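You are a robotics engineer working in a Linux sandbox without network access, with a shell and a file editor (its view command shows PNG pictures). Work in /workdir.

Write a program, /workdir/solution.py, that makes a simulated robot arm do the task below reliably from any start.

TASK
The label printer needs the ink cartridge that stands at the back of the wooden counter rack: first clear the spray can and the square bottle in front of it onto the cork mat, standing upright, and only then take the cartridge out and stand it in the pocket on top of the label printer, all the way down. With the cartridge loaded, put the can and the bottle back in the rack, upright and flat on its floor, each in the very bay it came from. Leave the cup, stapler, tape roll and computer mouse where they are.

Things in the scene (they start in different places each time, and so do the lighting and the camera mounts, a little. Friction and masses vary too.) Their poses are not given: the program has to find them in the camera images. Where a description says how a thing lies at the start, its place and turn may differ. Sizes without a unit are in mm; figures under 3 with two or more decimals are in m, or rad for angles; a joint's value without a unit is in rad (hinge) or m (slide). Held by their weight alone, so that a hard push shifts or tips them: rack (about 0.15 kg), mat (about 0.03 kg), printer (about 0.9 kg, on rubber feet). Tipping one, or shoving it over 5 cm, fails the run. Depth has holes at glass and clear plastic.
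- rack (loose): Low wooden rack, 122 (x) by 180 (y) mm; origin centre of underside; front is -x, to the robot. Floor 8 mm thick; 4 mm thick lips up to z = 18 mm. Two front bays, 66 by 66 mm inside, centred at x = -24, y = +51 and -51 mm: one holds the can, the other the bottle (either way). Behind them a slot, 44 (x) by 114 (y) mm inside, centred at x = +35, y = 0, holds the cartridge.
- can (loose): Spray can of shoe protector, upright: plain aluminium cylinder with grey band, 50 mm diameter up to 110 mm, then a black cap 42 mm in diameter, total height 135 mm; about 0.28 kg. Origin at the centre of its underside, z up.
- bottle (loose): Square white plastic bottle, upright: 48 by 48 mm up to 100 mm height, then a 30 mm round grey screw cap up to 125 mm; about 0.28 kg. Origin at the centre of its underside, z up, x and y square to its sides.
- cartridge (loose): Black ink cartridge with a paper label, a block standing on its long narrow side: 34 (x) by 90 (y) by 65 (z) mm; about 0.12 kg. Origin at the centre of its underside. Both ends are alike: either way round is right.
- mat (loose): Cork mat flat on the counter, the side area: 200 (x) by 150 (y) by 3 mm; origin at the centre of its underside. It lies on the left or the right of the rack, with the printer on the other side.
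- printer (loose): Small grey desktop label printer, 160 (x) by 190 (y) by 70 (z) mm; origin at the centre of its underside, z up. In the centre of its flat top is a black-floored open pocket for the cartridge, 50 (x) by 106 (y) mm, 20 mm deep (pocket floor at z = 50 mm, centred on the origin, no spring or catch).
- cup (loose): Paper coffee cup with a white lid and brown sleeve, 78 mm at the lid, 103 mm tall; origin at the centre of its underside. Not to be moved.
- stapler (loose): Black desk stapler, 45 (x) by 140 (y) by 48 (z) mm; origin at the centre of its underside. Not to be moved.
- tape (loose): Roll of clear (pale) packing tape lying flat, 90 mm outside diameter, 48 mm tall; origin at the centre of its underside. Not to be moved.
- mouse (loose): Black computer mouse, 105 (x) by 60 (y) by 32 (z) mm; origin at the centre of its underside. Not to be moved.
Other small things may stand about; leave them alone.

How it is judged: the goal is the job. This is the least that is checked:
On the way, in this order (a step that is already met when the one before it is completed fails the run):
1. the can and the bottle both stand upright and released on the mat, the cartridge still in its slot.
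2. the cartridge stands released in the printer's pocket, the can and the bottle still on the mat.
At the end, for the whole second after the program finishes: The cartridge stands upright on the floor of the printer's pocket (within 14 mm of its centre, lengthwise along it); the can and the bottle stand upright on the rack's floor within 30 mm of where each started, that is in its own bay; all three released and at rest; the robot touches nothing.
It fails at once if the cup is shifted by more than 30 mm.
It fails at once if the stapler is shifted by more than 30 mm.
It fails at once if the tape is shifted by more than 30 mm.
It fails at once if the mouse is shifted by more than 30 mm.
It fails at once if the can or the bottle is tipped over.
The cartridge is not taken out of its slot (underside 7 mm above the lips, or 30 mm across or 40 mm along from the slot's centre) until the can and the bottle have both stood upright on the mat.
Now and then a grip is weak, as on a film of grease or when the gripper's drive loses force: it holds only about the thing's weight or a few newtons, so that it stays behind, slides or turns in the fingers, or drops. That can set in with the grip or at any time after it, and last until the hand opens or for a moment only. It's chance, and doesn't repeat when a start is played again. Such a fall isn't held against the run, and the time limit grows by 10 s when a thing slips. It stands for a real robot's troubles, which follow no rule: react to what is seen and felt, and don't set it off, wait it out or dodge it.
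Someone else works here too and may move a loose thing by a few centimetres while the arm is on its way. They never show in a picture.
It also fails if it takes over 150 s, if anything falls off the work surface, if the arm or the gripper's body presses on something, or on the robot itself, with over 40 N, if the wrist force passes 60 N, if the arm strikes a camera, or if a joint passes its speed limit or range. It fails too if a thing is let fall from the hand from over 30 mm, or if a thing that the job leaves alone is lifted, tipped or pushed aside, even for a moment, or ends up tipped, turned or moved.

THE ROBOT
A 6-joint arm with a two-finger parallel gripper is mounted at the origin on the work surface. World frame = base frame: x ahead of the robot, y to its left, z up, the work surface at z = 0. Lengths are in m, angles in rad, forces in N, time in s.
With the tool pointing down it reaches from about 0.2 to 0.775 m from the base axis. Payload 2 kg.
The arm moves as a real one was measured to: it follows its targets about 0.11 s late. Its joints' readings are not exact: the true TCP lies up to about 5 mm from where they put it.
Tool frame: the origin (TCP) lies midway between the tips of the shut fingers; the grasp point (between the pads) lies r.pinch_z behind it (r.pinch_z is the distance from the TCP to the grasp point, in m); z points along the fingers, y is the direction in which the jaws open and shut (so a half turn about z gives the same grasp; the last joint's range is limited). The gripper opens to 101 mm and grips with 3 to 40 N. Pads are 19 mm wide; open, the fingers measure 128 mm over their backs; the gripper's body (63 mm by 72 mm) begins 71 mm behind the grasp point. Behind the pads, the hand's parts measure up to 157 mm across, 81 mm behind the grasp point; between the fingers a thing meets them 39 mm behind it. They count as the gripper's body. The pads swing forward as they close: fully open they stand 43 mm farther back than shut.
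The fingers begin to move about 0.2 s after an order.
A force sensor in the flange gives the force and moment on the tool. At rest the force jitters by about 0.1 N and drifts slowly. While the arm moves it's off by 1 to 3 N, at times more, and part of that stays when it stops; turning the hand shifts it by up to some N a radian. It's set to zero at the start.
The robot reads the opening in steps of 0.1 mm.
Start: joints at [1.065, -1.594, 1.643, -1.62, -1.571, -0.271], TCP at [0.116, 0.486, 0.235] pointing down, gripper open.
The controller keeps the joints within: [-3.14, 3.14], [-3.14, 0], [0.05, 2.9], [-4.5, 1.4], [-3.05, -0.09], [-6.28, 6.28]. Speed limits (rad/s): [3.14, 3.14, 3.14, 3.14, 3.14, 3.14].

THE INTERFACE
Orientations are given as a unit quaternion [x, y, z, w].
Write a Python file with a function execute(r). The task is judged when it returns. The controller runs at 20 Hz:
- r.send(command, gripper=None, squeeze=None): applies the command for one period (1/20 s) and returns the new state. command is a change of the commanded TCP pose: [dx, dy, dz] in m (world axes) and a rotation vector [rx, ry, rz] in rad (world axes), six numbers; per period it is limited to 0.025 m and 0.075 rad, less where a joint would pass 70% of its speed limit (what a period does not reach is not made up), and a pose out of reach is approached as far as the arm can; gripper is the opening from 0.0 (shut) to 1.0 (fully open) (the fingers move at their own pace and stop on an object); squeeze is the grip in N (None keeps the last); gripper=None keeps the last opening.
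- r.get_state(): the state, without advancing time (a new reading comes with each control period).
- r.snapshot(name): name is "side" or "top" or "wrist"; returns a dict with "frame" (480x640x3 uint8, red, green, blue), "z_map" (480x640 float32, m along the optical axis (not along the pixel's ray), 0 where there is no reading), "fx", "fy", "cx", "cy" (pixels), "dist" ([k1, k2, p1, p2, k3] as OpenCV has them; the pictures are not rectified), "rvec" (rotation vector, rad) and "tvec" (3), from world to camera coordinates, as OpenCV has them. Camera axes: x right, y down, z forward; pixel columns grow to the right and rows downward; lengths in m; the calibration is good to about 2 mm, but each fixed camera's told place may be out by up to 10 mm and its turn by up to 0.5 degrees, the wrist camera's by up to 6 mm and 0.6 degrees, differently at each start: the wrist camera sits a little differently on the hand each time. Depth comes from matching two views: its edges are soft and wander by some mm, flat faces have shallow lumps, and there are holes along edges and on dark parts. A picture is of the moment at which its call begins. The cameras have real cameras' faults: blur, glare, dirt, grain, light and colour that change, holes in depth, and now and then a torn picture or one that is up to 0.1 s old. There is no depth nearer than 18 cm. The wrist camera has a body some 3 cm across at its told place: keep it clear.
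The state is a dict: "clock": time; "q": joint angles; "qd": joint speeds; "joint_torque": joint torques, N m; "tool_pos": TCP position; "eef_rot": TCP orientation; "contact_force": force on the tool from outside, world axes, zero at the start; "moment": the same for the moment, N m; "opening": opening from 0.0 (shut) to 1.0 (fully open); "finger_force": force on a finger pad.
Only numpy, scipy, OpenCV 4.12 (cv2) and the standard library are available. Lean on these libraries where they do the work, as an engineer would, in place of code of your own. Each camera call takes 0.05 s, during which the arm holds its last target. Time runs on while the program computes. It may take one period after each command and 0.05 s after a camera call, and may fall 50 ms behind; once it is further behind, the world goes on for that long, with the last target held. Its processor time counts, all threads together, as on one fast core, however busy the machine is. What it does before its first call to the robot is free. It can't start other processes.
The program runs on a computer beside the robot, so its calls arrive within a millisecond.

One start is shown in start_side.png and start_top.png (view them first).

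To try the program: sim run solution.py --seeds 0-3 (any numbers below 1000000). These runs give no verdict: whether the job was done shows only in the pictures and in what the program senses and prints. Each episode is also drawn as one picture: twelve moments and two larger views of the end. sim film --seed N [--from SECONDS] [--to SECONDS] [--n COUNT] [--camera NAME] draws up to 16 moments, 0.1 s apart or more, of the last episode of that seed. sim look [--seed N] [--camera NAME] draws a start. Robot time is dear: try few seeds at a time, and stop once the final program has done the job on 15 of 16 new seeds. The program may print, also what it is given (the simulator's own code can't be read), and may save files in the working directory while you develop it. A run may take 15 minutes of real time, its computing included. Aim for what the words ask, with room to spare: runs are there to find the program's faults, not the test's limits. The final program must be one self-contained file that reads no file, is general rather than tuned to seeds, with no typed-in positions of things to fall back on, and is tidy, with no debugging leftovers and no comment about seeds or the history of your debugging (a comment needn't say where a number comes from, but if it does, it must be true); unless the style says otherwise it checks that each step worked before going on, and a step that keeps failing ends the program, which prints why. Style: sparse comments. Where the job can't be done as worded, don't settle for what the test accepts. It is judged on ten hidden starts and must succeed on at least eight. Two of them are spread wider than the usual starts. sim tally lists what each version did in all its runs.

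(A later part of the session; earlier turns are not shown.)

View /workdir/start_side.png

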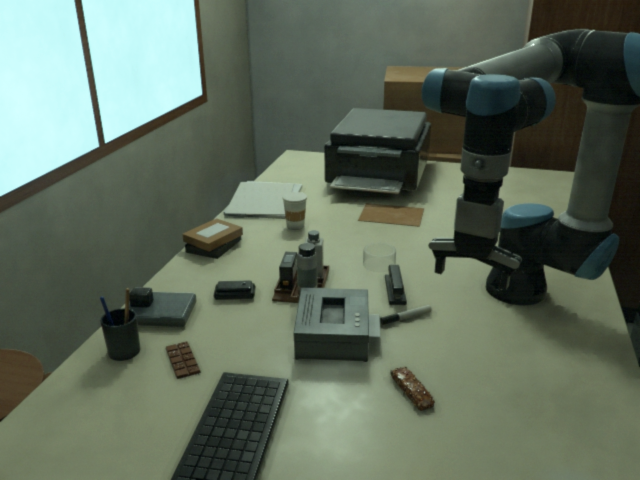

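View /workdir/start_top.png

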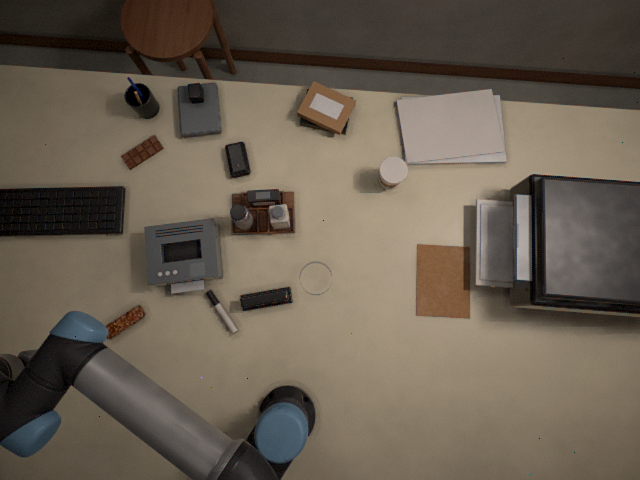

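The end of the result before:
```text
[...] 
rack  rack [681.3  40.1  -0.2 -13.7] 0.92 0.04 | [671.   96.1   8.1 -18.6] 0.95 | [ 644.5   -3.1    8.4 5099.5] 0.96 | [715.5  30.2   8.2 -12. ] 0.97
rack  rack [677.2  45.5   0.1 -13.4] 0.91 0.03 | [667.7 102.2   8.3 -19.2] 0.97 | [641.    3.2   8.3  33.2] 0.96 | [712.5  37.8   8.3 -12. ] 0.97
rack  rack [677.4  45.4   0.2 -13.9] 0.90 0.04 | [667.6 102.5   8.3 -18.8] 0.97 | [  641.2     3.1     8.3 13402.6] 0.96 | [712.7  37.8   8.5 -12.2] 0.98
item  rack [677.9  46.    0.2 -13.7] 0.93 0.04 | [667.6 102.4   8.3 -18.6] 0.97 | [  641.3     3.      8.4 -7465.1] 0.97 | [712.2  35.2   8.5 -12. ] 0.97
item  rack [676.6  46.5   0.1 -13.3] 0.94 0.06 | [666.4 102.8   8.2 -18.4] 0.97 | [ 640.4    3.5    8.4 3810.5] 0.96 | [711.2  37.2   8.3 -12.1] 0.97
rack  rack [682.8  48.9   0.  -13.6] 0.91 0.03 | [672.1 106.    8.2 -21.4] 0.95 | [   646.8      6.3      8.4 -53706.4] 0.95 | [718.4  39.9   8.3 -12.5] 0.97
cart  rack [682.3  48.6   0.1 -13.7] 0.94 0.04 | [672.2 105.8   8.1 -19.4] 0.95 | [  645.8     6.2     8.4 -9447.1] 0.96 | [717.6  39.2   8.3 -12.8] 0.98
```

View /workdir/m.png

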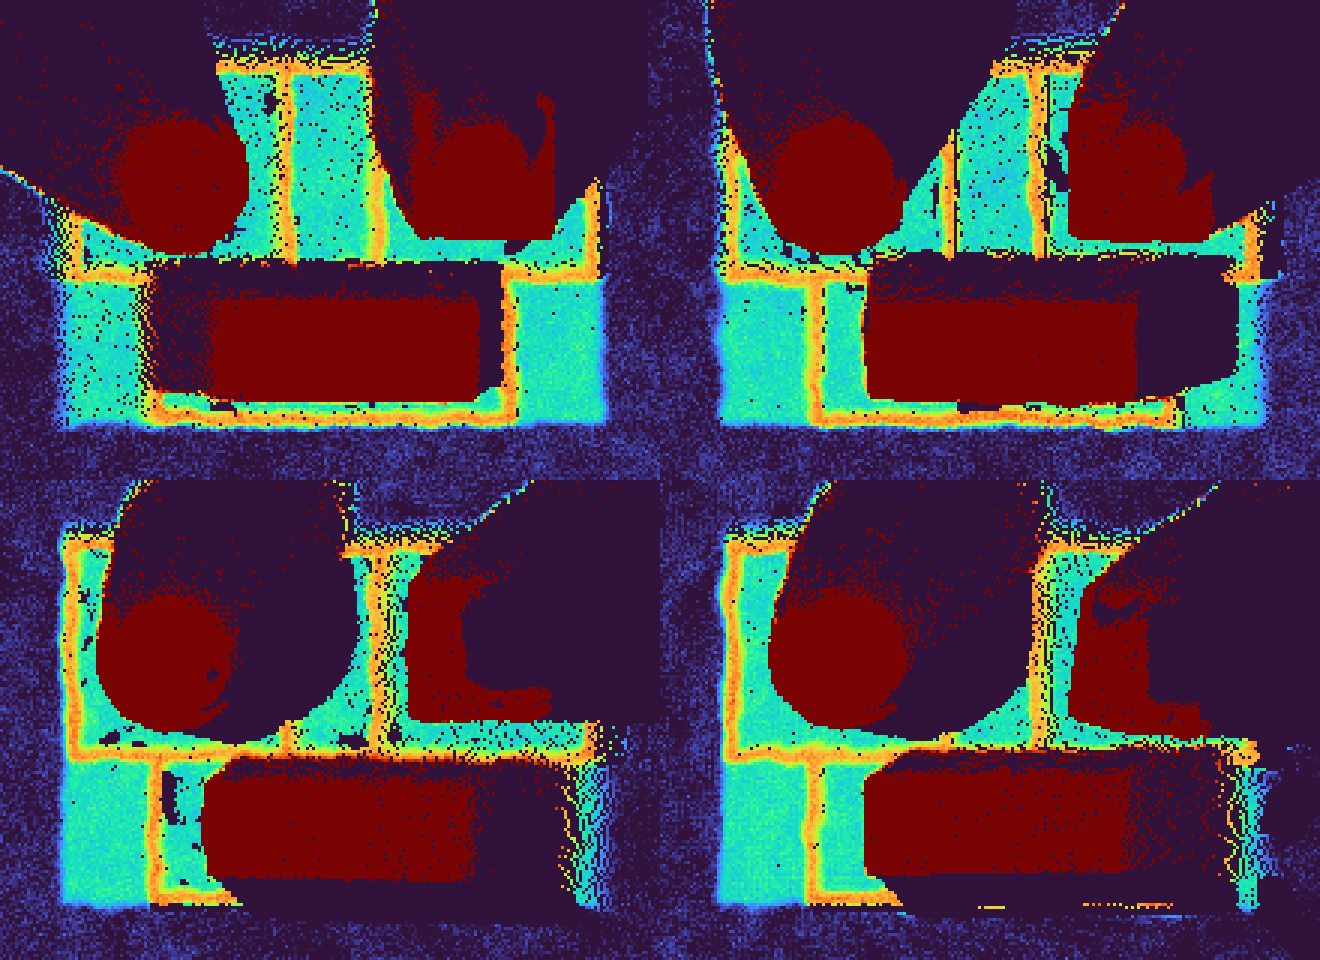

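```bash
cd /workdir; cat > solution.py <<'E'
"""Clear the rack onto the mat, load the cartridge into the printer, restock the rack."""
import cv2
import numpy as np
from scipy import ndimage, optimize
from scipy.spatial.transform import Rotation

DT = 0.05
STROKE = 0.101
SQUEEZE = 30.0
TRAVEL_Z = 0.175
QUARTER = np.pi / 2
FLIP = np.diag([1.0, -1.0, -1.0, 1.0])


class Failure(Exception):
    """The job cannot go on."""


class Retry(Exception):
    """This attempt at a step went wrong."""


class Slip(Retry):
    """The fingers closed further on what they held."""


# Geometry. Poses are 4x4 matrices.

def pose(x=0.0, y=0.0, z=0.0, yaw=0.0):
    c, s = np.cos(yaw), np.sin(yaw)
    return np.array([[c, -s, 0, x], [s, c, 0, y], [0, 0, 1, z], [0, 0, 0, 1.0]])


def turn(rotvec):
    T = np.eye(4)
    T[:3, :3] = cv2.Rodrigues(np.array(rotvec, float))[0]
    return T


def local(T, points):
    return (points - T[:3, 3]) @ T[:3, :3]


def heading(T):
    return np.arctan2(T[1, 0], T[0, 0])


def tilt(T):
    return np.arccos(np.clip(T[2, 2], -1, 1))


def wrap(angle, period=2 * np.pi):
    return (angle + period / 2) % period - period / 2


def gap(A, B):
    return np.linalg.norm(A[:2, 3] - B[:2, 3])


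def rotation_between(A, B):
    return Rotation.from_matrix(B[:3, :3] @ A[:3, :3].T).as_rotvec()


def at_height(T, z):
    return pose(z=z - T[2, 3]) @ T


def box(x, y, sx, sy):
    return (np.abs(x) < sx / 2) & (np.abs(y) < sy / 2)


class Body:
    """A union of parts (x, y, size x, size y, top) in mm; size y = 0 is a cylinder."""

    def __init__(self, name, parts):
        self.name = name
        self.parts = np.array(parts) / 1000
        self.size = self.parts[0, 2], self.parts[0, 3] or self.parts[0, 2]
        self.height = self.parts[:, 4].max()
        self.pose = None

    def distance(self, p):
        d = np.inf
        for cx, cy, sx, sy, top in self.parts:
            x, y = p[:, 0] - cx, p[:, 1] - cy
            q = [np.abs(x) - sx / 2, np.abs(y) - sy / 2] if sy else [np.hypot(x, y) - sx / 2]
            q = np.array(q + [np.abs(p[:, 2] - top / 2) - top / 2])
            d = np.minimum(d, np.linalg.norm(np.maximum(q, 0), axis=0) + np.minimum(q.max(0), 0))
        return d

    def relief(self, x, y):
        return np.max([top * box(x - cx, y - cy, sx, sy) for cx, cy, sx, sy, top in self.parts], axis=0)


class Item(Body):
    """A body to be carried, gripped with the TCP grip_z above its underside."""

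    def __init__(self, name, parts, grip_z, grip_yaws):
        super().__init__(name, parts)
        self.grip_z = grip_z
        self.grip_yaws = np.radians(grip_yaws)
        self.width = self.size[0]
        self.round = self.parts[0, 3] == 0
        self.crown = self.parts[-1, 2], self.parts[-1, 3] or self.parts[-1, 2]


RACK = [(0, 0, 122, 180, 8), (-59, 0, 4, 176, 18), (11, 0, 4, 176, 18), (59, 0, 4, 122, 18),
        (-24, 86, 74, 4, 18), (-24, 16, 74, 4, 18), (35, 59, 52, 4, 18),
        (-24, -86, 74, 4, 18), (-24, -16, 74, 4, 18), (35, -59, 52, 4, 18)]
PRINTER = [(0, 0, 160, 190, 50), (52.5, 0, 55, 190, 70), (-52.5, 0, 55, 190, 70),
           (0, 74, 160, 42, 70), (0, -74, 160, 42, 70)]
MAT = [(0, 0, 200, 150, 3)]
CAN = [(0, 0, 50, 0, 110), (0, 0, 42, 0, 135)]
BOTTLE = [(0, 0, 48, 48, 100), (0, 0, 30, 0, 125)]
CARTRIDGE = [(0, 0, 34, 90, 65)]


# Perception.

class Grid:
    def __init__(self, centre, half, res):
        self.res = res
        self.lo = np.array(centre[:2]) - half
        self.shape = tuple(int(n) for n in np.broadcast_to(2 * np.array(half) / res + 1, 2))

    def xy(self, ij):
        return self.lo + np.asarray(ij) * self.res


class View:
    """One picture as a point cloud, levelled so that the counter is z = 0."""
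    rays = {}

    def __init__(self, shot, shift=0.0):
        self.rgb = shot["frame"]
        self.K = np.array([[shot["fx"], 0, shot["cx"]], [0, shot["fy"], shot["cy"]], [0, 0, 1.0]])
        self.dist = np.array(shot["dist"], float)
        self.R = cv2.Rodrigues(np.array(shot["rvec"], float))[0]
        self.eye = -self.R.T @ np.ravel(shot["tvec"]) + shift
        depth = shot["z_map"]
        key = self.K.tobytes()
        if key not in View.rays:
            uv = np.indices(depth.shape, float)[::-1].reshape(2, -1).T
            xy = cv2.undistortPoints(uv[:, None].copy(), self.K, self.dist).reshape(*depth.shape, 2)
            View.rays[key] = np.dstack([xy, np.ones(depth.shape)])
        seen = View.rays[key][depth > 0] * depth[depth > 0, None]
        self.plane = self.counter(seen[::37] @ self.R + self.eye)
        self.R = self.R @ turn([-self.plane[1], self.plane[0], 0])[:3, :3].T
        self.eye[2] -= self.plane[2]
        self.points = seen @ self.R + self.eye

    def counter(self, p):
        p = p[np.abs(p[:, 2]) < 0.03]
        if len(p) < 200:
            raise Retry("the counter is not in view")
        A = np.c_[p[:, :2] - self.eye[:2], np.ones(len(p))]
        trios = np.random.default_rng(0).integers(len(p), size=(80, 3))
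        planes = (np.linalg.pinv(A[trios]) @ p[trios, 2:])[..., 0]
        tol = 0.0035 * self.eye[2]
        error = p[:, 2:] - A @ planes.T
        plane = planes[((np.abs(error) < tol).sum(0) - (error < -2 * tol).sum(0)).argmax()]
        for _ in range(3):
            on = np.abs(p[:, 2] - A @ plane) < tol
            plane = np.linalg.lstsq(A[on], p[on, 2], rcond=None)[0]
        return plane

    def near(self, centre, half):
        p = self.points
        return p[box(p[:, 0] - centre[0], p[:, 1] - centre[1], 2 * half, 2 * half)]

    def heights(self, grid):
        """Highest point in each cell, -1 where nothing was seen."""
        ij = np.rint((self.points[:, :2] - grid.lo) / grid.res).astype(int)
        on = ((ij >= 0) & (ij < grid.shape)).all(1)
        H = np.full(grid.shape, -1.0)
        np.maximum.at(H, tuple(ij[on].T), self.points[on, 2])
        return H.astype(np.float32)

    def colours(self, points):
        c = (points - self.eye) @ self.R.T
        n = c[..., :2] / np.maximum(c[..., 2:], 0.01)
        r2 = np.minimum((n * n).sum(-1, keepdims=True), 2)
        n *= 1 + self.dist[0] * r2 + self.dist[1] * r2 * r2
        uv = (n * self.K.diagonal()[:2] + self.K[:2, 2]).astype(np.float32)
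        return cv2.remap(cv2.GaussianBlur(self.rgb, (0, 0), 1), uv, None, cv2.INTER_LINEAR).astype(float)

    def cork(self, grid, H):
        """How much redder than the counter each low cell is, from 0 to 1."""
        xy = grid.xy(np.moveaxis(np.indices(grid.shape), 0, -1))
        r, g, b = np.log(self.colours(np.dstack([xy, np.zeros(grid.shape)])) + 4).transpose(2, 0, 1)
        red = r - g + 0.3 * (g - b)
        low = np.abs(H) < 0.015
        if not low.any():
            return np.zeros(grid.shape)
        return np.clip((red - np.percentile(red[low], 25)) / 0.2, 0, 1) * low


def match(grid, half, yaws, terms):
    """Best (score, pose) of a template; terms(x, y) gives pairs of map and kernel."""
    n = int(half / grid.res)
    X, Y = np.mgrid[-n:n + 1, -n:n + 1] * grid.res
    best = -np.inf, None
    for a in yaws:
        x, y = X * np.cos(a) + Y * np.sin(a), Y * np.cos(a) - X * np.sin(a)
        score = sum(cv2.filter2D(np.float32(layer), -1, np.float32(kernel), borderType=cv2.BORDER_CONSTANT)
                    for layer, kernel in terms(x, y))
        ij = np.unravel_index(score.argmax(), score.shape)
        if score[ij] > best[0]:
            best = score[ij], pose(*grid.xy(ij), 0, a)
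    return best


def unit(mask):
    return mask / mask.sum()


def rim(x, y, size, width):
    return box(x, y, size[0] + 2 * width, size[1] + 2 * width) & ~box(x, y, *size)


def survey(view):
    """Rough (score, pose) of the loaded rack, the printer and the mat in the overhead picture."""
    grid = Grid((0.5, 0), (0.35, 0.65), 0.005)
    H = view.heights(grid)
    cork = view.cork(grid, H)
    half_turn = np.radians(np.arange(-90, 90, 6))

    def band(lo, hi):
        return (H > lo) & (H < hi)

    rack = match(grid, 0.13, half_turn, lambda x, y: [
        (band(0.09, 0.16), 0.6 * unit(box(x + 0.024, abs(y) - 0.051, 0.042, 0.042))),
        (band(0.055, 0.09), 0.4 * unit(box(x - 0.035, y, 0.03, 0.085))),
        (H > 0.05, -unit(rim(x, y, (0.122, 0.18), 0.015)))])
    printer = match(grid, 0.155, half_turn, lambda x, y: [
        (band(0.06, 0.085), 0.7 * unit(box(x, y, 0.16, 0.19) & ~box(x, y, 0.05, 0.106))),
        (band(0.035, 0.061), 0.3 * unit(box(x, y, 0.04, 0.096))),
        (H > 0.05, -0.5 * unit(rim(x, y, (0.17, 0.2), 0.015)))])
    mat = match(grid, 0.15, half_turn, lambda x, y: [
        (cork, unit(box(x, y, 0.2, 0.15)) - unit(rim(x, y, (0.2, 0.15), 0.015)))])
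    return rack, printer, mat


def thin(points, count):
    return points[::len(points) // count + 1]


def solve(distances, scales, ties):
    """Robust fit of a small change of pose; ties hold unobserved directions near zero."""
    u = np.zeros(len(ties))
    for scale in scales:
        u = optimize.least_squares(lambda v: np.r_[distances(v), v * ties], u, loss="cauchy", f_scale=scale,
                                   x_scale=0.01 / np.array(ties), max_nfev=15, xtol=1e-3, ftol=1e-3).x
    return u


def find_fixture(view, body):
    """Pose of the rack or the printer near where it was last seen, or None."""
    grid = Grid(body.pose[:2, 3], 0.19, 0.003)
    H = view.heights(grid)
    levels = np.unique(body.parts[:, 4])

    def terms(x, y):
        relief = body.relief(x, y)
        around = rim(x, y, body.size, 0.012)
        return [(np.abs(H) < 0.004, -1.0 * (relief > 0))] + [
            (np.abs(H - z) < 0.005, 1.0 * (relief == z) - 0.5 * ((relief > 0) & (relief != z)) - around)
            for z in levels]

    yaws = heading(body.pose) + np.radians(np.arange(-24, 25, 4))
    guess = match(grid, np.hypot(*body.size) / 2 + 0.015, yaws, terms)[1]
    p = local(guess, view.near(guess[:2, 3], 0.15))
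    p = thin(p[box(*p.T[:2], body.size[0] + 0.03, body.size[1] + 0.03) & (p[:, 2] < body.height + 0.004)], 2500)
    if len(p) < 300:
        return None

    def distances(u):
        q = local(pose(u[0], u[1], 0, u[2]), p)
        return np.minimum(body.distance(q), q[:, 2])

    u = solve(distances, (0.004, 0.0015), (0.1, 0.1, 0.005))
    good = np.abs(distances(u)) < 0.0025
    if good.mean() < 0.7 or np.mean(good & (p[:, 2] > 0.005)) < 0.25:
        return None
    return guess @ pose(u[0], u[1], 0, u[2])


def find_mat(view, mat):
    grid = Grid(mat.pose[:2, 3], 0.21, 0.003)
    H = view.heights(grid)
    sign = (view.cork(grid, H) + np.clip((H - 0.001) / 0.002, 0, 1) - 1) * (np.abs(H) < 0.006)
    yaws = heading(mat.pose) + np.radians(np.arange(-24, 25, 3))
    score, found = match(grid, 0.13, yaws, lambda x, y: [(sign, unit(box(x, y, *mat.size)))])
    return found if score > 0.15 else None


def facets(view, centre, reach):
    """Roughly level patches above the counter, as (pose, width, length) with y lengthwise."""
    grid = Grid(centre, reach, 0.002)
    H = cv2.medianBlur(view.heights(grid), 3)
    labels, _ = ndimage.label((ndimage.morphological_gradient(H, 3) < 0.0035) & (H > 0.025) & (H < 0.165))
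    for ij in ndimage.value_indices(labels, ignore_value=0).values():
        if len(ij[0]) > 25:
            middle, (a, b), angle = cv2.minAreaRect(np.float32(np.transpose(ij)))
            yaw = np.radians(angle) + QUARTER * (a > b)
            yield pose(*grid.xy(middle), np.median(H[ij]), yaw), min(a, b) * grid.res, max(a, b) * grid.res


def fit_item(view, item, guess):
    """Refine a guess; returns the share of nearby points that the item explains, and its pose."""
    middle = pose(z=item.height / 2)
    centre = guess @ middle
    floor = centre[2, 3] - np.abs(guess[2, :3]) @ [*item.size, item.height] / 2
    cloud = view.near(centre[:2, 3], 0.09)
    share = 0.0
    for margin, scale in ((0.018, 0.004), (0.01, 0.0015)):
        p = thin(cloud[(item.distance(local(guess, cloud)) < margin) & (cloud[:, 2] > floor + 0.022)], 900)
        if len(p) < 100:
            return 0.0, guess

        def moved(u):
            return guess @ middle @ pose(*u[:3]) @ turn(u[3:]) @ pose(z=-item.height / 2)

        guess = moved(solve(lambda u: item.distance(local(moved(u), p)), [scale], (0.1, 0.1, 0.1, 0.02, 0.02, 0.005)))
        share = np.mean(np.abs(item.distance(local(guess, p))) < 0.002)
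    return share, guess


def find_item(view, item, centre, reach):
    """Pose of the item standing within reach of centre, or None."""
    found = [(0.0, None)]
    for top, width, length in facets(view, centre, reach):
        if not (item.crown[0] - 0.022 < width < item.crown[0] + 0.004
                and item.crown[1] * 0.5 < length < item.crown[1] + 0.004 and top[2, 3] > item.height - 0.008):
            continue
        for yaw in (0, 0.5, -0.5) if item.name == "bottle" else (0,):
            found.append(fit_item(view, item, top @ pose(z=-item.height, yaw=yaw)))
            if found[-1][0] > 0.93:
                break
    share, T = max(found, key=lambda f: f[0])
    if share < 0.8:
        return None
    if tilt(T) < 0.06:
        grip = T @ [0, 0, item.height - 0.03, 1]
        T = pose(*grip[:2], T[2, 3], heading(T))
    return T


def find_in_hand(view, item, tool, held):
    """The item's pose in the tool frame, allowing for a slide or a turn between the pads, or None."""
    p = local(tool, view.near(tool[:2, 3], 0.12))
    q = local(held, p)
    p = thin(p[(np.abs(p[:, 1]) < item.width / 2 - 0.004) & (np.abs(p[:, 0]) < item.size[1] / 2 + 0.03)
               & (p[:, 2] > 0.002) & (q[:, 2] > -0.03)], 600)
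    if len(p) < 40:
        return None

    def moved(u):
        return pose(u[0], 0, u[1] - 0.02) @ turn([0, u[2], 0]) @ pose(z=0.02) @ held

    u = solve(lambda u: item.distance(local(moved(u), p)), (0.004, 0.0015), (0.3, 0.3, 0.02))
    good = np.abs(item.distance(local(moved(u), p))) < 0.002
    return moved(u) if good.sum() > 30 else None


# Motion.

class Arm:
    def __init__(self, r):
        self.r = r
        self.state = r.get_state()
        self.offset = np.zeros(3)
        self.target = self.measured()
        self.grip = None
        self.rest_force = 0.0

    def measured(self):
        T = pose(*(self.state["tool_pos"] + self.offset))
        T[:3, :3] = Rotation.from_quat(self.state["eef_rot"]).as_matrix()
        return T

    def opening(self):
        return self.state["opening"] * STROKE

    def step(self, T=None, **fingers):
        T = self.target if T is None else T
        command = np.r_[T[:3, 3] - self.target[:3, 3], rotation_between(self.target, T)]
        self.state = self.r.send(command, **fingers)
        self.target = T
        if self.grip is not None and self.opening() < self.grip - 0.003:
            self.grip = None
            raise Slip("the grip slipped")

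    def settle(self):
        forces = []
        for i in range(20):
            self.step()
            forces.append(self.state["contact_force"][2])
            if i >= 4 and np.abs(self.state["qd"]).max() < 0.012:
                break
        self.rest_force = np.mean(forces[-2:])

    def move(self, T, speed=0.45, guard=None, steady=False):
        """Go straight to T; returns False if stopped by an upward force above guard."""
        start = self.target
        shift, spin = T[:3, 3] - start[:3, 3], rotation_between(start, T)
        length, angle = np.linalg.norm(shift), np.linalg.norm(spin)
        if steady:
            time = length / speed
        else:
            time = max(QUARTER * length / speed, QUARTER * angle / 1.4, np.sqrt(4 * length), np.sqrt(angle))
        n = int(time / DT) + 1
        pressed = 0
        for i in range(1, n + 1):
            s = i / n if steady else 0.5 - 0.5 * np.cos(np.pi * i / n)
            now = turn(s * spin) @ start
            now[:3, 3] = start[:3, 3] + s * shift
            self.step(now)
            if guard:
                force = self.state["contact_force"][2] - self.rest_force
                pressed = pressed + 1 if force > guard else 0
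                if pressed > 1 or force > 2 * guard:
                    self.back_off()
                    return False
        return True

    def back_off(self):
        z = self.measured()[2, 3] + 0.0003
        while self.target[2, 3] < z - 1e-6:
            self.step(at_height(self.target, min(z, self.target[2, 3] + 0.012)))

    def go(self, T, speed=0.45):
        """Move through free space and come to rest at T."""
        for _ in range(3):
            self.move(T, speed)
            self.settle()
            here = self.measured()
            if np.linalg.norm(here[:3, 3] - T[:3, 3]) < 0.002 and np.linalg.norm(rotation_between(here, T)) < 0.02:
                return
            self.target = here
        raise Retry("the arm cannot reach %s" % T[:3, 3].round(3))

    def travel(self, T):
        """Take the empty hand to T, over everything that stands about."""
        if gap(self.target, T) > 0.015 or np.linalg.norm(rotation_between(self.target, T)) > 0.2:
            if self.target[2, 3] < TRAVEL_Z - 0.02:
                self.move(at_height(self.target, TRAVEL_Z))
            if T[2, 3] < TRAVEL_Z - 0.02:
                self.move(at_height(T, TRAVEL_Z))
        self.go(T)

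    def fingers(self, width, squeeze=SQUEEZE, wait=True):
        self.grip = None
        self.step(gripper=min(width / STROKE, 1.0), squeeze=squeeze)
        history = []
        while wait and len(history) < 40 and (len(history) < 7 or np.ptp(history[-3:]) > 0.0003):
            self.step()
            history.append(self.opening())


# The job.

class Job:
    def __init__(self, r):
        self.r = r
        self.arm = Arm(r)
        self.rack, self.printer, self.mat = Body("rack", RACK), Body("printer", PRINTER), Body("mat", MAT)
        self.can = Item("can", CAN, 0.086, range(0, 360, 30))
        self.bottle = Item("bottle", BOTTLE, 0.076, range(0, 360, 90))
        self.cartridge = Item("cartridge", CARTRIDGE, 0.027, (90, 270))
        self.items = [self.can, self.bottle, self.cartridge]
        self.mount = np.zeros(3)
        self.view = None
        self.held = None
        self.clutter = None
        self.side = 1

    def say(self, text):
        print("%5.1f s  %s" % (self.r.get_state()["clock"], text))

    def look(self):
        self.view = View(self.r.snapshot("wrist"), self.arm.target[:3, :3] @ self.mount)

    def see(self, body, reach=0.11):
        """Update a body's pose from the last picture; returns whether it was found."""
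        if body in self.items:
            T = find_item(self.view, body, body.pose[:2, 3], reach)
        else:
            T = (find_mat if body is self.mat else find_fixture)(self.view, body)
        if T is not None:
            body.pose = T
        return T is not None

    def facing(self, fixture):
        """Heading of the hand at a fixture; at the printer this keeps the camera on the inner side."""
        return heading(fixture.pose) + (0 if fixture is self.mat else self.side * QUARTER)

    def overview(self):
        bodies = self.rack, self.printer, self.mat
        for _ in range(4):
            view = View(self.r.snapshot("top"))
            found = survey(view)
            missing = [body.name for body, (score, _) in zip(bodies, found) if score < 0.5]
            if not missing:
                break
            self.arm.go(pose(0.02, -0.06, 0.03) @ self.arm.target)
        else:
            raise Failure("the overhead camera does not show the " + ", ".join(missing))
        for body, (_, T) in zip(bodies, found):
            body.pose = T
        self.side = 1 if local(self.rack.pose, self.printer.pose[:3, 3])[1] < 0 else -1
        p = view.points[(view.points[:, 2] > 0.04) & (view.points[:, 2] < 0.2)]
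        self.clutter = p[~box(*local(self.rack.pose, p).T[:2], 0.15, 0.21)]

    def calibrate(self):
        """Find the wrist camera's mounting error by viewing the rack with the hand turned three ways."""
        for sense in (-self.side, self.side, -self.side):
            centre = self.rack.pose
            rows, places, planes = [], [], []
            for k in (1, 0, -1):
                self.arm.go(centre @ pose(z=0.2, yaw=k * sense * QUARTER) @ FLIP)
                for _ in range(3):
                    self.look()
                    if self.see(self.rack):
                        rows.append(np.c_[np.eye(2), -self.arm.target[:2, :2]])
                        places.append(self.rack.pose[:2, 3])
                        planes.append(self.view.plane)
                        break
            if len(places) < 3:
                continue
            A, b = np.vstack(rows), np.concatenate(places)
            u = np.linalg.lstsq(A, b, rcond=None)[0]
            if np.abs(A @ u - b).max() < 0.002 and np.linalg.norm(u[2:]) < 0.014:
                self.mount[:2] = u[2:]
                # The slope that does not turn with the hand is the hand's own lean. The counter's
                # apparent height is blamed half on the arm and half on the camera.
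                self.arm.offset = -(planes[0] + planes[2]) / 2 * [0.173, 0.173, 0.5]
                self.arm.target = self.arm.measured()
                return
        raise Failure("the wrist camera gives no consistent view of the rack")

    def inventory(self):
        """Find the three items; returns (item, bay) pairs, the one nearer the mat first."""
        for yaw in (self.side, 0, -self.side):
            self.arm.go(self.rack.pose @ pose(z=0.2, yaw=yaw * QUARTER) @ FLIP)
            self.look()
            self.see(self.rack)
            for item in self.items:
                if item.pose is None:
                    item.pose = find_item(self.view, item, self.rack.pose[:2, 3], 0.13)
            if all(item.pose is not None for item in self.items):
                order = sorted(self.items[:2], key=lambda i: -self.side * local(self.rack.pose, i.pose[:3, 3])[1])
                return [(item, pose(-0.024, 0.051 * self.side * k, 0.008)) for item, k in zip(order, (1, -1))]
        raise Failure("not found in the rack: " + ", ".join(i.name for i in self.items if i.pose is None))

    def crowding(self, item, tool):
        """How far the open fingers at this pose would come into the room needed by other items."""
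        reach = item.width / 2 + 0.032
        hand = np.array([[0, y, z] for y, z in ((reach, -0.02), (reach + 0.01, -0.05), (0.075, -0.09))])
        hand = np.vstack([hand, hand * [1, -1, 1]]) @ tool[:3, :3].T + tool[:3, 3]
        room = min(other.distance(local(other.pose, hand)).min() for other in self.items if other is not item)
        return max(0.0, 0.025 - room)

    def best_tool(self, item, options, facing):
        return min(options, key=lambda T: abs(wrap(heading(T) - facing)) + 150 * self.crowding(item, T))

    def grasp_for(self, item, facing):
        T = item.pose
        if item.round:
            T = T @ pose(yaw=facing - heading(T))
        return self.best_tool(item, [T @ pose(z=item.grip_z, yaw=a) @ FLIP for a in item.grip_yaws], facing)

    def search(self, item):
        """Look for an item from higher up, around where it was last known."""
        x, y = item.pose[:2, 3]
        for dx, dy in ((0, 0), (0, 0), (-0.15, 0), (0.1, 0), (0, 0.2), (0, -0.2)):
            spot = np.array([x + dx, y + dy])
            spot *= np.clip(np.linalg.norm(spot), 0.28, 0.72) / np.linalg.norm(spot)
            self.arm.travel(pose(*spot, 0.26, heading(self.arm.target)) @ FLIP)
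            self.look()
            T = find_item(self.view, item, spot, 0.25)
            if T is not None:
                item.pose = T
                return
        raise Failure("the %s is not standing anywhere near where it was" % item.name)

    def pick(self, item, facing):
        arm = self.arm
        arm.fingers(item.width + 0.036, wait=False)
        for _ in range(5):
            aimed = self.grasp_for(item, facing)
            arm.travel(aimed @ pose(z=-0.075))
            self.look()
            if not self.see(item):
                self.search(item)
                continue
            grasp = self.grasp_for(item, heading(aimed))
            if gap(grasp, aimed) < 0.005 and np.linalg.norm(rotation_between(grasp, aimed)) < 0.08:
                break
        else:
            raise Retry("the %s is never twice in the same place" % item.name)
        if not arm.move(grasp, 0.14, guard=6):
            raise Retry("the hand met something on its way down to the %s" % item.name)
        arm.fingers(0)
        if abs(arm.opening() - item.width) > 0.004:
            raise Retry("the fingers closed to %.0f mm on the %s" % (arm.opening() * 1000, item.name))
        arm.grip = arm.opening()
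        self.held = np.linalg.inv(grasp) @ item.pose

    def carry_height(self, item, goal):
        """Height for the item's underside that clears everything along the way."""
        path = np.linspace(item.pose[:3, 3], goal[:3, 3], 30)
        radius = np.hypot(*item.size) / 2
        near = np.linalg.norm(thin(self.clutter, 3000)[:, None, :2] - path[:, :2], axis=2).min(1) < radius + 0.035
        tops = [0.048, *np.sort(thin(self.clutter, 3000)[near, 2])[:-2]]
        if item is self.cartridge:
            tops.append(self.printer.height)
        for other in self.items:
            path[:, 2] = other.pose[2, 3] + other.height / 2
            if other is not item and other.distance(local(other.pose, path)).min() < radius + 0.004:
                tops.append(other.pose[2, 3] + other.height)
        return max(tops) + 0.02

    def check_hand(self, item):
        self.look()
        held = find_in_hand(self.view, item, self.arm.target, self.held)
        self.trace(held)

    def trace(self, held):
        if held is None:
            return self.say("  in hand: none")
        d = held @ np.linalg.inv(self.held)
        self.say("  in hand %s %.1f" % (((held[:3, 3] - self.held[:3, 3]) * 1000).round(1), np.degrees(d[0, 2])))

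    def tool_for(self, item, fixture, seat, facing):
        goal = fixture.pose @ seat
        if item.round:
            goal = goal @ pose(yaw=wrap(heading(self.held), QUARTER))
        spins = (0, np.pi) if item is self.cartridge else np.arange(4) * QUARTER
        return self.best_tool(item, [goal @ pose(yaw=a) @ np.linalg.inv(self.held) for a in spins], facing)

    def place(self, item, fixture, seat):
        arm = self.arm
        height = self.carry_height(item, fixture.pose @ seat)
        arm.go(pose(z=height - item.pose[2, 3]) @ arm.target, 0.12)
        self.check_hand(item)
        tool = self.tool_for(item, fixture, seat, self.facing(fixture))
        arm.go(pose(z=height - seat[2, 3]) @ tool, 0.25)
        hover = fixture.height + 0.016 - seat[2, 3]
        low = False
        for _ in range(6):
            self.check_hand(item)
            if not self.see(fixture):
                self.say("  no " + fixture.name)
                continue
            aimed, tool = tool, self.tool_for(item, fixture, seat, heading(tool))
            self.say("  %s %.1f" % (fixture.name, gap(aimed, tool) * 1000))
            if low and gap(aimed, tool) < 0.003:
                break
            if gap(aimed, tool) > 0.008:
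                arm.move(at_height(tool, arm.target[2, 3]), 0.15)
            arm.go(pose(z=hover) @ tool, 0.12)
            low = True
        else:
            raise Failure("no steady view of the %s" % fixture.name)
        if arm.move(pose(z=0.004) @ tool, 0.04, guard=3.5):
            arm.move(pose(z=-0.003) @ tool, 0.012, guard=2.5, steady=True)
        arm.settle()
        self.say("  down at %.1f" % ((arm.target[2, 3] - tool[2, 3]) * 1000))
        item.pose = arm.target @ self.held
        self.release(item)

    def release(self, item):
        self.arm.fingers(item.width + 0.036)
        self.held = None
        self.arm.go(self.arm.target @ pose(z=-0.075), 0.25)

    def seated(self, item, fixture, seat):
        T = np.linalg.inv(fixture.pose) @ item.pose
        self.say("  seated %s" % ((T[:3, 3] - seat[:3, 3]) * 1000).round(1))
        if tilt(T) > 0.06 or abs(T[2, 3] - seat[2, 3]) > 0.004:
            return False
        if fixture is self.mat:
            return box(T[0, 3], T[1, 3], fixture.size[0] - 0.05, fixture.size[1] - 0.05)
        return gap(T, seat) < 0.012

    def transfer(self, item, source, fixture, seat):
        for _ in range(5):
            try:
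                self.pick(item, self.facing(source))
                self.place(item, fixture, seat)
                self.look()
                if self.see(item) and self.see(fixture) and self.seated(item, fixture, seat):
                    self.say("the %s stands on the %s" % (item.name, fixture.name))
                    return
                self.say("the %s is not seated on the %s" % (item.name, fixture.name))
            except Retry as why:
                self.say(why)
                self.arm.settle()
                if self.held is not None:
                    item.pose = self.arm.target @ self.held
                self.release(item)
        raise Failure("could not get the %s onto the %s" % (item.name, fixture.name))

    def run(self):
        self.overview()
        self.calibrate()
        stock = self.inventory()
        for (item, _), x in zip(stock, (-0.048, 0.048)):
            self.transfer(item, self.rack, self.mat, pose(x, 0, 0.003))
        self.transfer(self.cartridge, self.rack, self.printer, pose(z=0.05))
        for item, bay in reversed(stock):
            self.transfer(item, self.mat, self.rack, bay)


def execute(r):
    job = Job(r)
    try:
        job.run()
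        job.say("done")
    except (Failure, Retry) as why:
        job.say("stopped: %s" % why)
E
cat > harness.py <<'E'

import pickle as _pk, os as _os, traceback as _tb
_execute = execute
class _Rec:
    def __init__(s, r): s.r=r; s.pinch_z=r.pinch_z; s.shots=[]; s.log=[]; s.said=[]
    def get_state(s): return s.r.get_state()
    def send(s, c, **k):
        st=s.r.send(c, **k); s.log.append((st,np.array(c),k)); return st
    def snapshot(s, n):
        st=s.r.get_state(); w=s.r.snapshot(n); j=_J[0]
        s.shots.append((n,st,w,dict(target=j.arm.target,mount=j.mount.copy(),held=j.held,poses={b.name:b.pose for b in j.items+[j.rack,j.mat,j.printer]}))); return w
_J=[None]
_init=Job.__init__
def _i(s,r): _init(s,r); _J[0]=s
Job.__init__=_i
def execute(r):
    rec=_Rec(r)
    try: _execute(rec)
    except Exception: print(_tb.format_exc())
    name='d/r_%d.pkl'%(abs(rec.shots[0][2]['tvec']).sum()*1e6%1e5)
    print(name, 'mount',(_J[0].mount*1e3).round(1),(_J[0].arm.offset*1e3).round(1))
    _pk.dump((rec.shots,rec.log),open(name,'wb'))
E
cat > off.py <<'E'
from solution import *
import pickle,time
np.set_printoptions(suppress=True)
for f in ('515','635','685'):
    out,top,rack,pr,mat,_=pickle.load(open(f'd/w_{f}.pkl','rb'))
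    class Rr:
        def get_state(s): return out[0][1]
    j=Job(Rr()); t0=time.process_time()
    S=survey(View(top)); print([round(float(s[0]),2) for s in S],time.process_time()-t0)
    j.rack.pose,j.printer.pose,j.mat.pose=[s[1] for s in S]
    def fm(T): return None if T is None else np.r_[T[:3,3]*1e3,np.degrees(heading(T))].round(1)
    for t,st,w in out[:11]:
        t0=time.process_time(); v=View(w); t1=time.process_time()
        if t=='pr': r=[find_fixture(v,j.printer)]
        elif t in('mat','g'): r=[find_mat(v,j.mat),j.mat.pose]
        else: r=[find_fixture(v,j.rack)]
        t2=time.process_time()
        if t in('rack','item','cart'): r+=[find_item(v,i,j.rack.pose[:2,3],.13) for i in j.items]
        print(t,*map(fm,r),'%.2f %.2f %.2f'%(t1-t0,t2-t1,time.process_time()-t2))
E
OMP_NUM_THREADS=1 OPENBLAS_NUM_THREADS=1 python3 off.py
```

```text
[0.94, 0.91, 0.87] 0.52487812
rack [512.8 -59.8   0.    2.8] [ 492.7 -113.9    7.3   45. ] [484.1 -10.9   7.6  93.6] [547.9 -54.    8.    3. ] 0.05 0.09 0.11
rack [513.2 -61.8   0.    3.5] [ 494.  -115.7    7.5    0. ] [484.3 -12.6   7.6   3.2] [548.6 -55.9   7.8   2.5] 0.01 0.08 0.07
rack [513.3 -61.6   0.    3.3] [ 494.1 -116.1    7.6   18.4] [484.5 -12.4   7.6   2.9] [548.4 -57.3   7.9   2.5] 0.01 0.09 0.08
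item [513.3 -61.4   0.    3.3] [ 494.6 -115.8    7.4  135. ] [484.3 -12.4   7.5  93.9] [548.5 -56.5   7.8   2.4] 0.01 0.09 0.08
item [512.4 -61.6   0.    3.7] [ 493.5 -115.8    7.5   45. ] [483.7 -12.7   7.7  93. ] [547.7 -55.5   8.    2.9] 0.01 0.09 0.08
rack [511.4 -62.7   0.    3.4] [ 492.7 -116.9    7.4  153.4] [482.4 -13.9   7.7   4.4] [547.5 -56.3   7.7   2.5] 0.01 0.09 0.08
cart [510.9 -63.    0.    3.9] [ 491.9 -117.6    7.4  116.6] None [546.  -57.3   7.9   3.7] 0.01 0.09 0.06
pr [435.6 279.8   0.   12. ] 0.01 0.08 0.00
mat [ 388. -324.    0.  -15.] [ 400. -345.    0.  -12.] 0.01 0.04 0.00
g [ 388. -324.    0.  -12.] [ 400. -345.    0.  -12.] 0.01 0.04 0.00
g [ 388. -324.    0.  -15.] [ 400. -345.    0.  -12.] 0.01 0.04 0.00
[0.93, 0.77, 0.87] 0.47577032899999994
rack [628.5  72.4   0.  -16.2] [592.1  32.4   7.9 135. ] [621.5 129.9   7.8  68.7] [661.7  66.4   7.9 165. ] 0.01 0.09 0.15
rack [622.1  72.7   0.  -15.5] [586.4  33.3   8.   90. ] [616.  131.3   7.9  67.9] [656.1  69.4   8.1 165.1] 0.01 0.09 0.07
rack [622.3  72.8   0.  -15.6] [586.5  33.2   7.9  45. ] [616.4 131.1   7.7 157.3] [656.   68.8   8.  165.8] 0.01 0.09 0.06
item [622.9  73.2   0.  -15.9] [586.6  33.3   7.8  90. ] [616.5 130.8   7.8  67.7] [656.7  71.    8.1 166.2] 0.01 0.09 0.08
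item [621.9  73.4   0.  -15.6] [585.8  33.9   7.8  45. ] [615.3 131.2   7.8  68.7] [654.8  69.4   8.  166.2] 0.01 0.08 0.08
rack [623.3  78.2   0.  -15.6] [587.8  38.4   7.8  90. ] [617.  136.1   8.1  67.3] [656.6  73.1   8.  165.4] 0.01 0.09 0.08
cart [622.5  78.2   0.  -15.5] [587.2  38.2   7.8  45. ] [616.7 135.6   7.7  67.4] [655.7  72.9   8.  167.9] 0.01 0.08 0.12
pr [ 534.3 -424.     0.     2.6] 0.01 0.08 0.00
mat [458. 375.   0. -12.] [470. 375.   0. -12.] 0.01 0.04 0.00
g [458. 375.   0. -12.] [470. 375.   0. -12.] 0.01 0.04 0.00
g [461. 375.   0. -12.] [470. 375.   0. -12.] 0.01 0.04 0.00
[0.9, 0.88, 0.83] 0.45899258999999937
rack [680.9  40.2   0.  -14. ] [644.1  -3.    8.6 135. ] [670.5  96.4   8.4 162. ] [715.1  30.4   8.4 169.7] 0.01 0.09 0.08
rack [676.6  45.8   0.  -13.5] [640.4   3.2   8.3  45. ] [667.2 102.4   8.4 160.6] [711.8  37.5   8.3 168.1] 0.01 0.09 0.13
rack [676.9  45.7   0.  -13. ] [640.6   3.5   8.3  45. ] [666.9 102.6   8.5 161.1] [711.9  37.2   8.4 168. ] 0.01 0.09 0.12
item [676.9  46.2   0.  -13.7] [640.5   2.9   8.5 135. ] [666.8 102.5   8.4  71.7] [711.4  34.9   8.4 168.3] 0.01 0.09 0.10
item [676.2  46.5   0.  -13.3] [640.1   3.7   8.5  90. ] [666.2 103.1   8.4  71.5] [711.   37.3   8.5 168.1] 0.01 0.09 0.08
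rack [681.9  49.3   0.  -13.2] [646.8   6.5   8.4 116.6] [671.8 106.2   8.4 158.9] [717.9  40.1   8.3 167.4] 0.01 0.09 0.09
cart [682.4  48.8   0.  -13.2] [645.6   6.7   8.4 135. ] [671.9 106.    8.4  70.5] [717.9  39.6   8.3 166.9] 0.01 0.09 0.09
pr [ 565.8 -219.5    0.    -4.8] 0.01 0.08 0.00
mat [428. 202.   0.  -3.] [440. 205.   0.  -6.] 0.01 0.04 0.00
g [428. 202.   0.  -3.] [440. 205.   0.  -6.] 0.01 0.04 0.00
g [428. 202.   0.  -3.] [440. 205.   0.  -6.] 0.01 0.04 0.00
```

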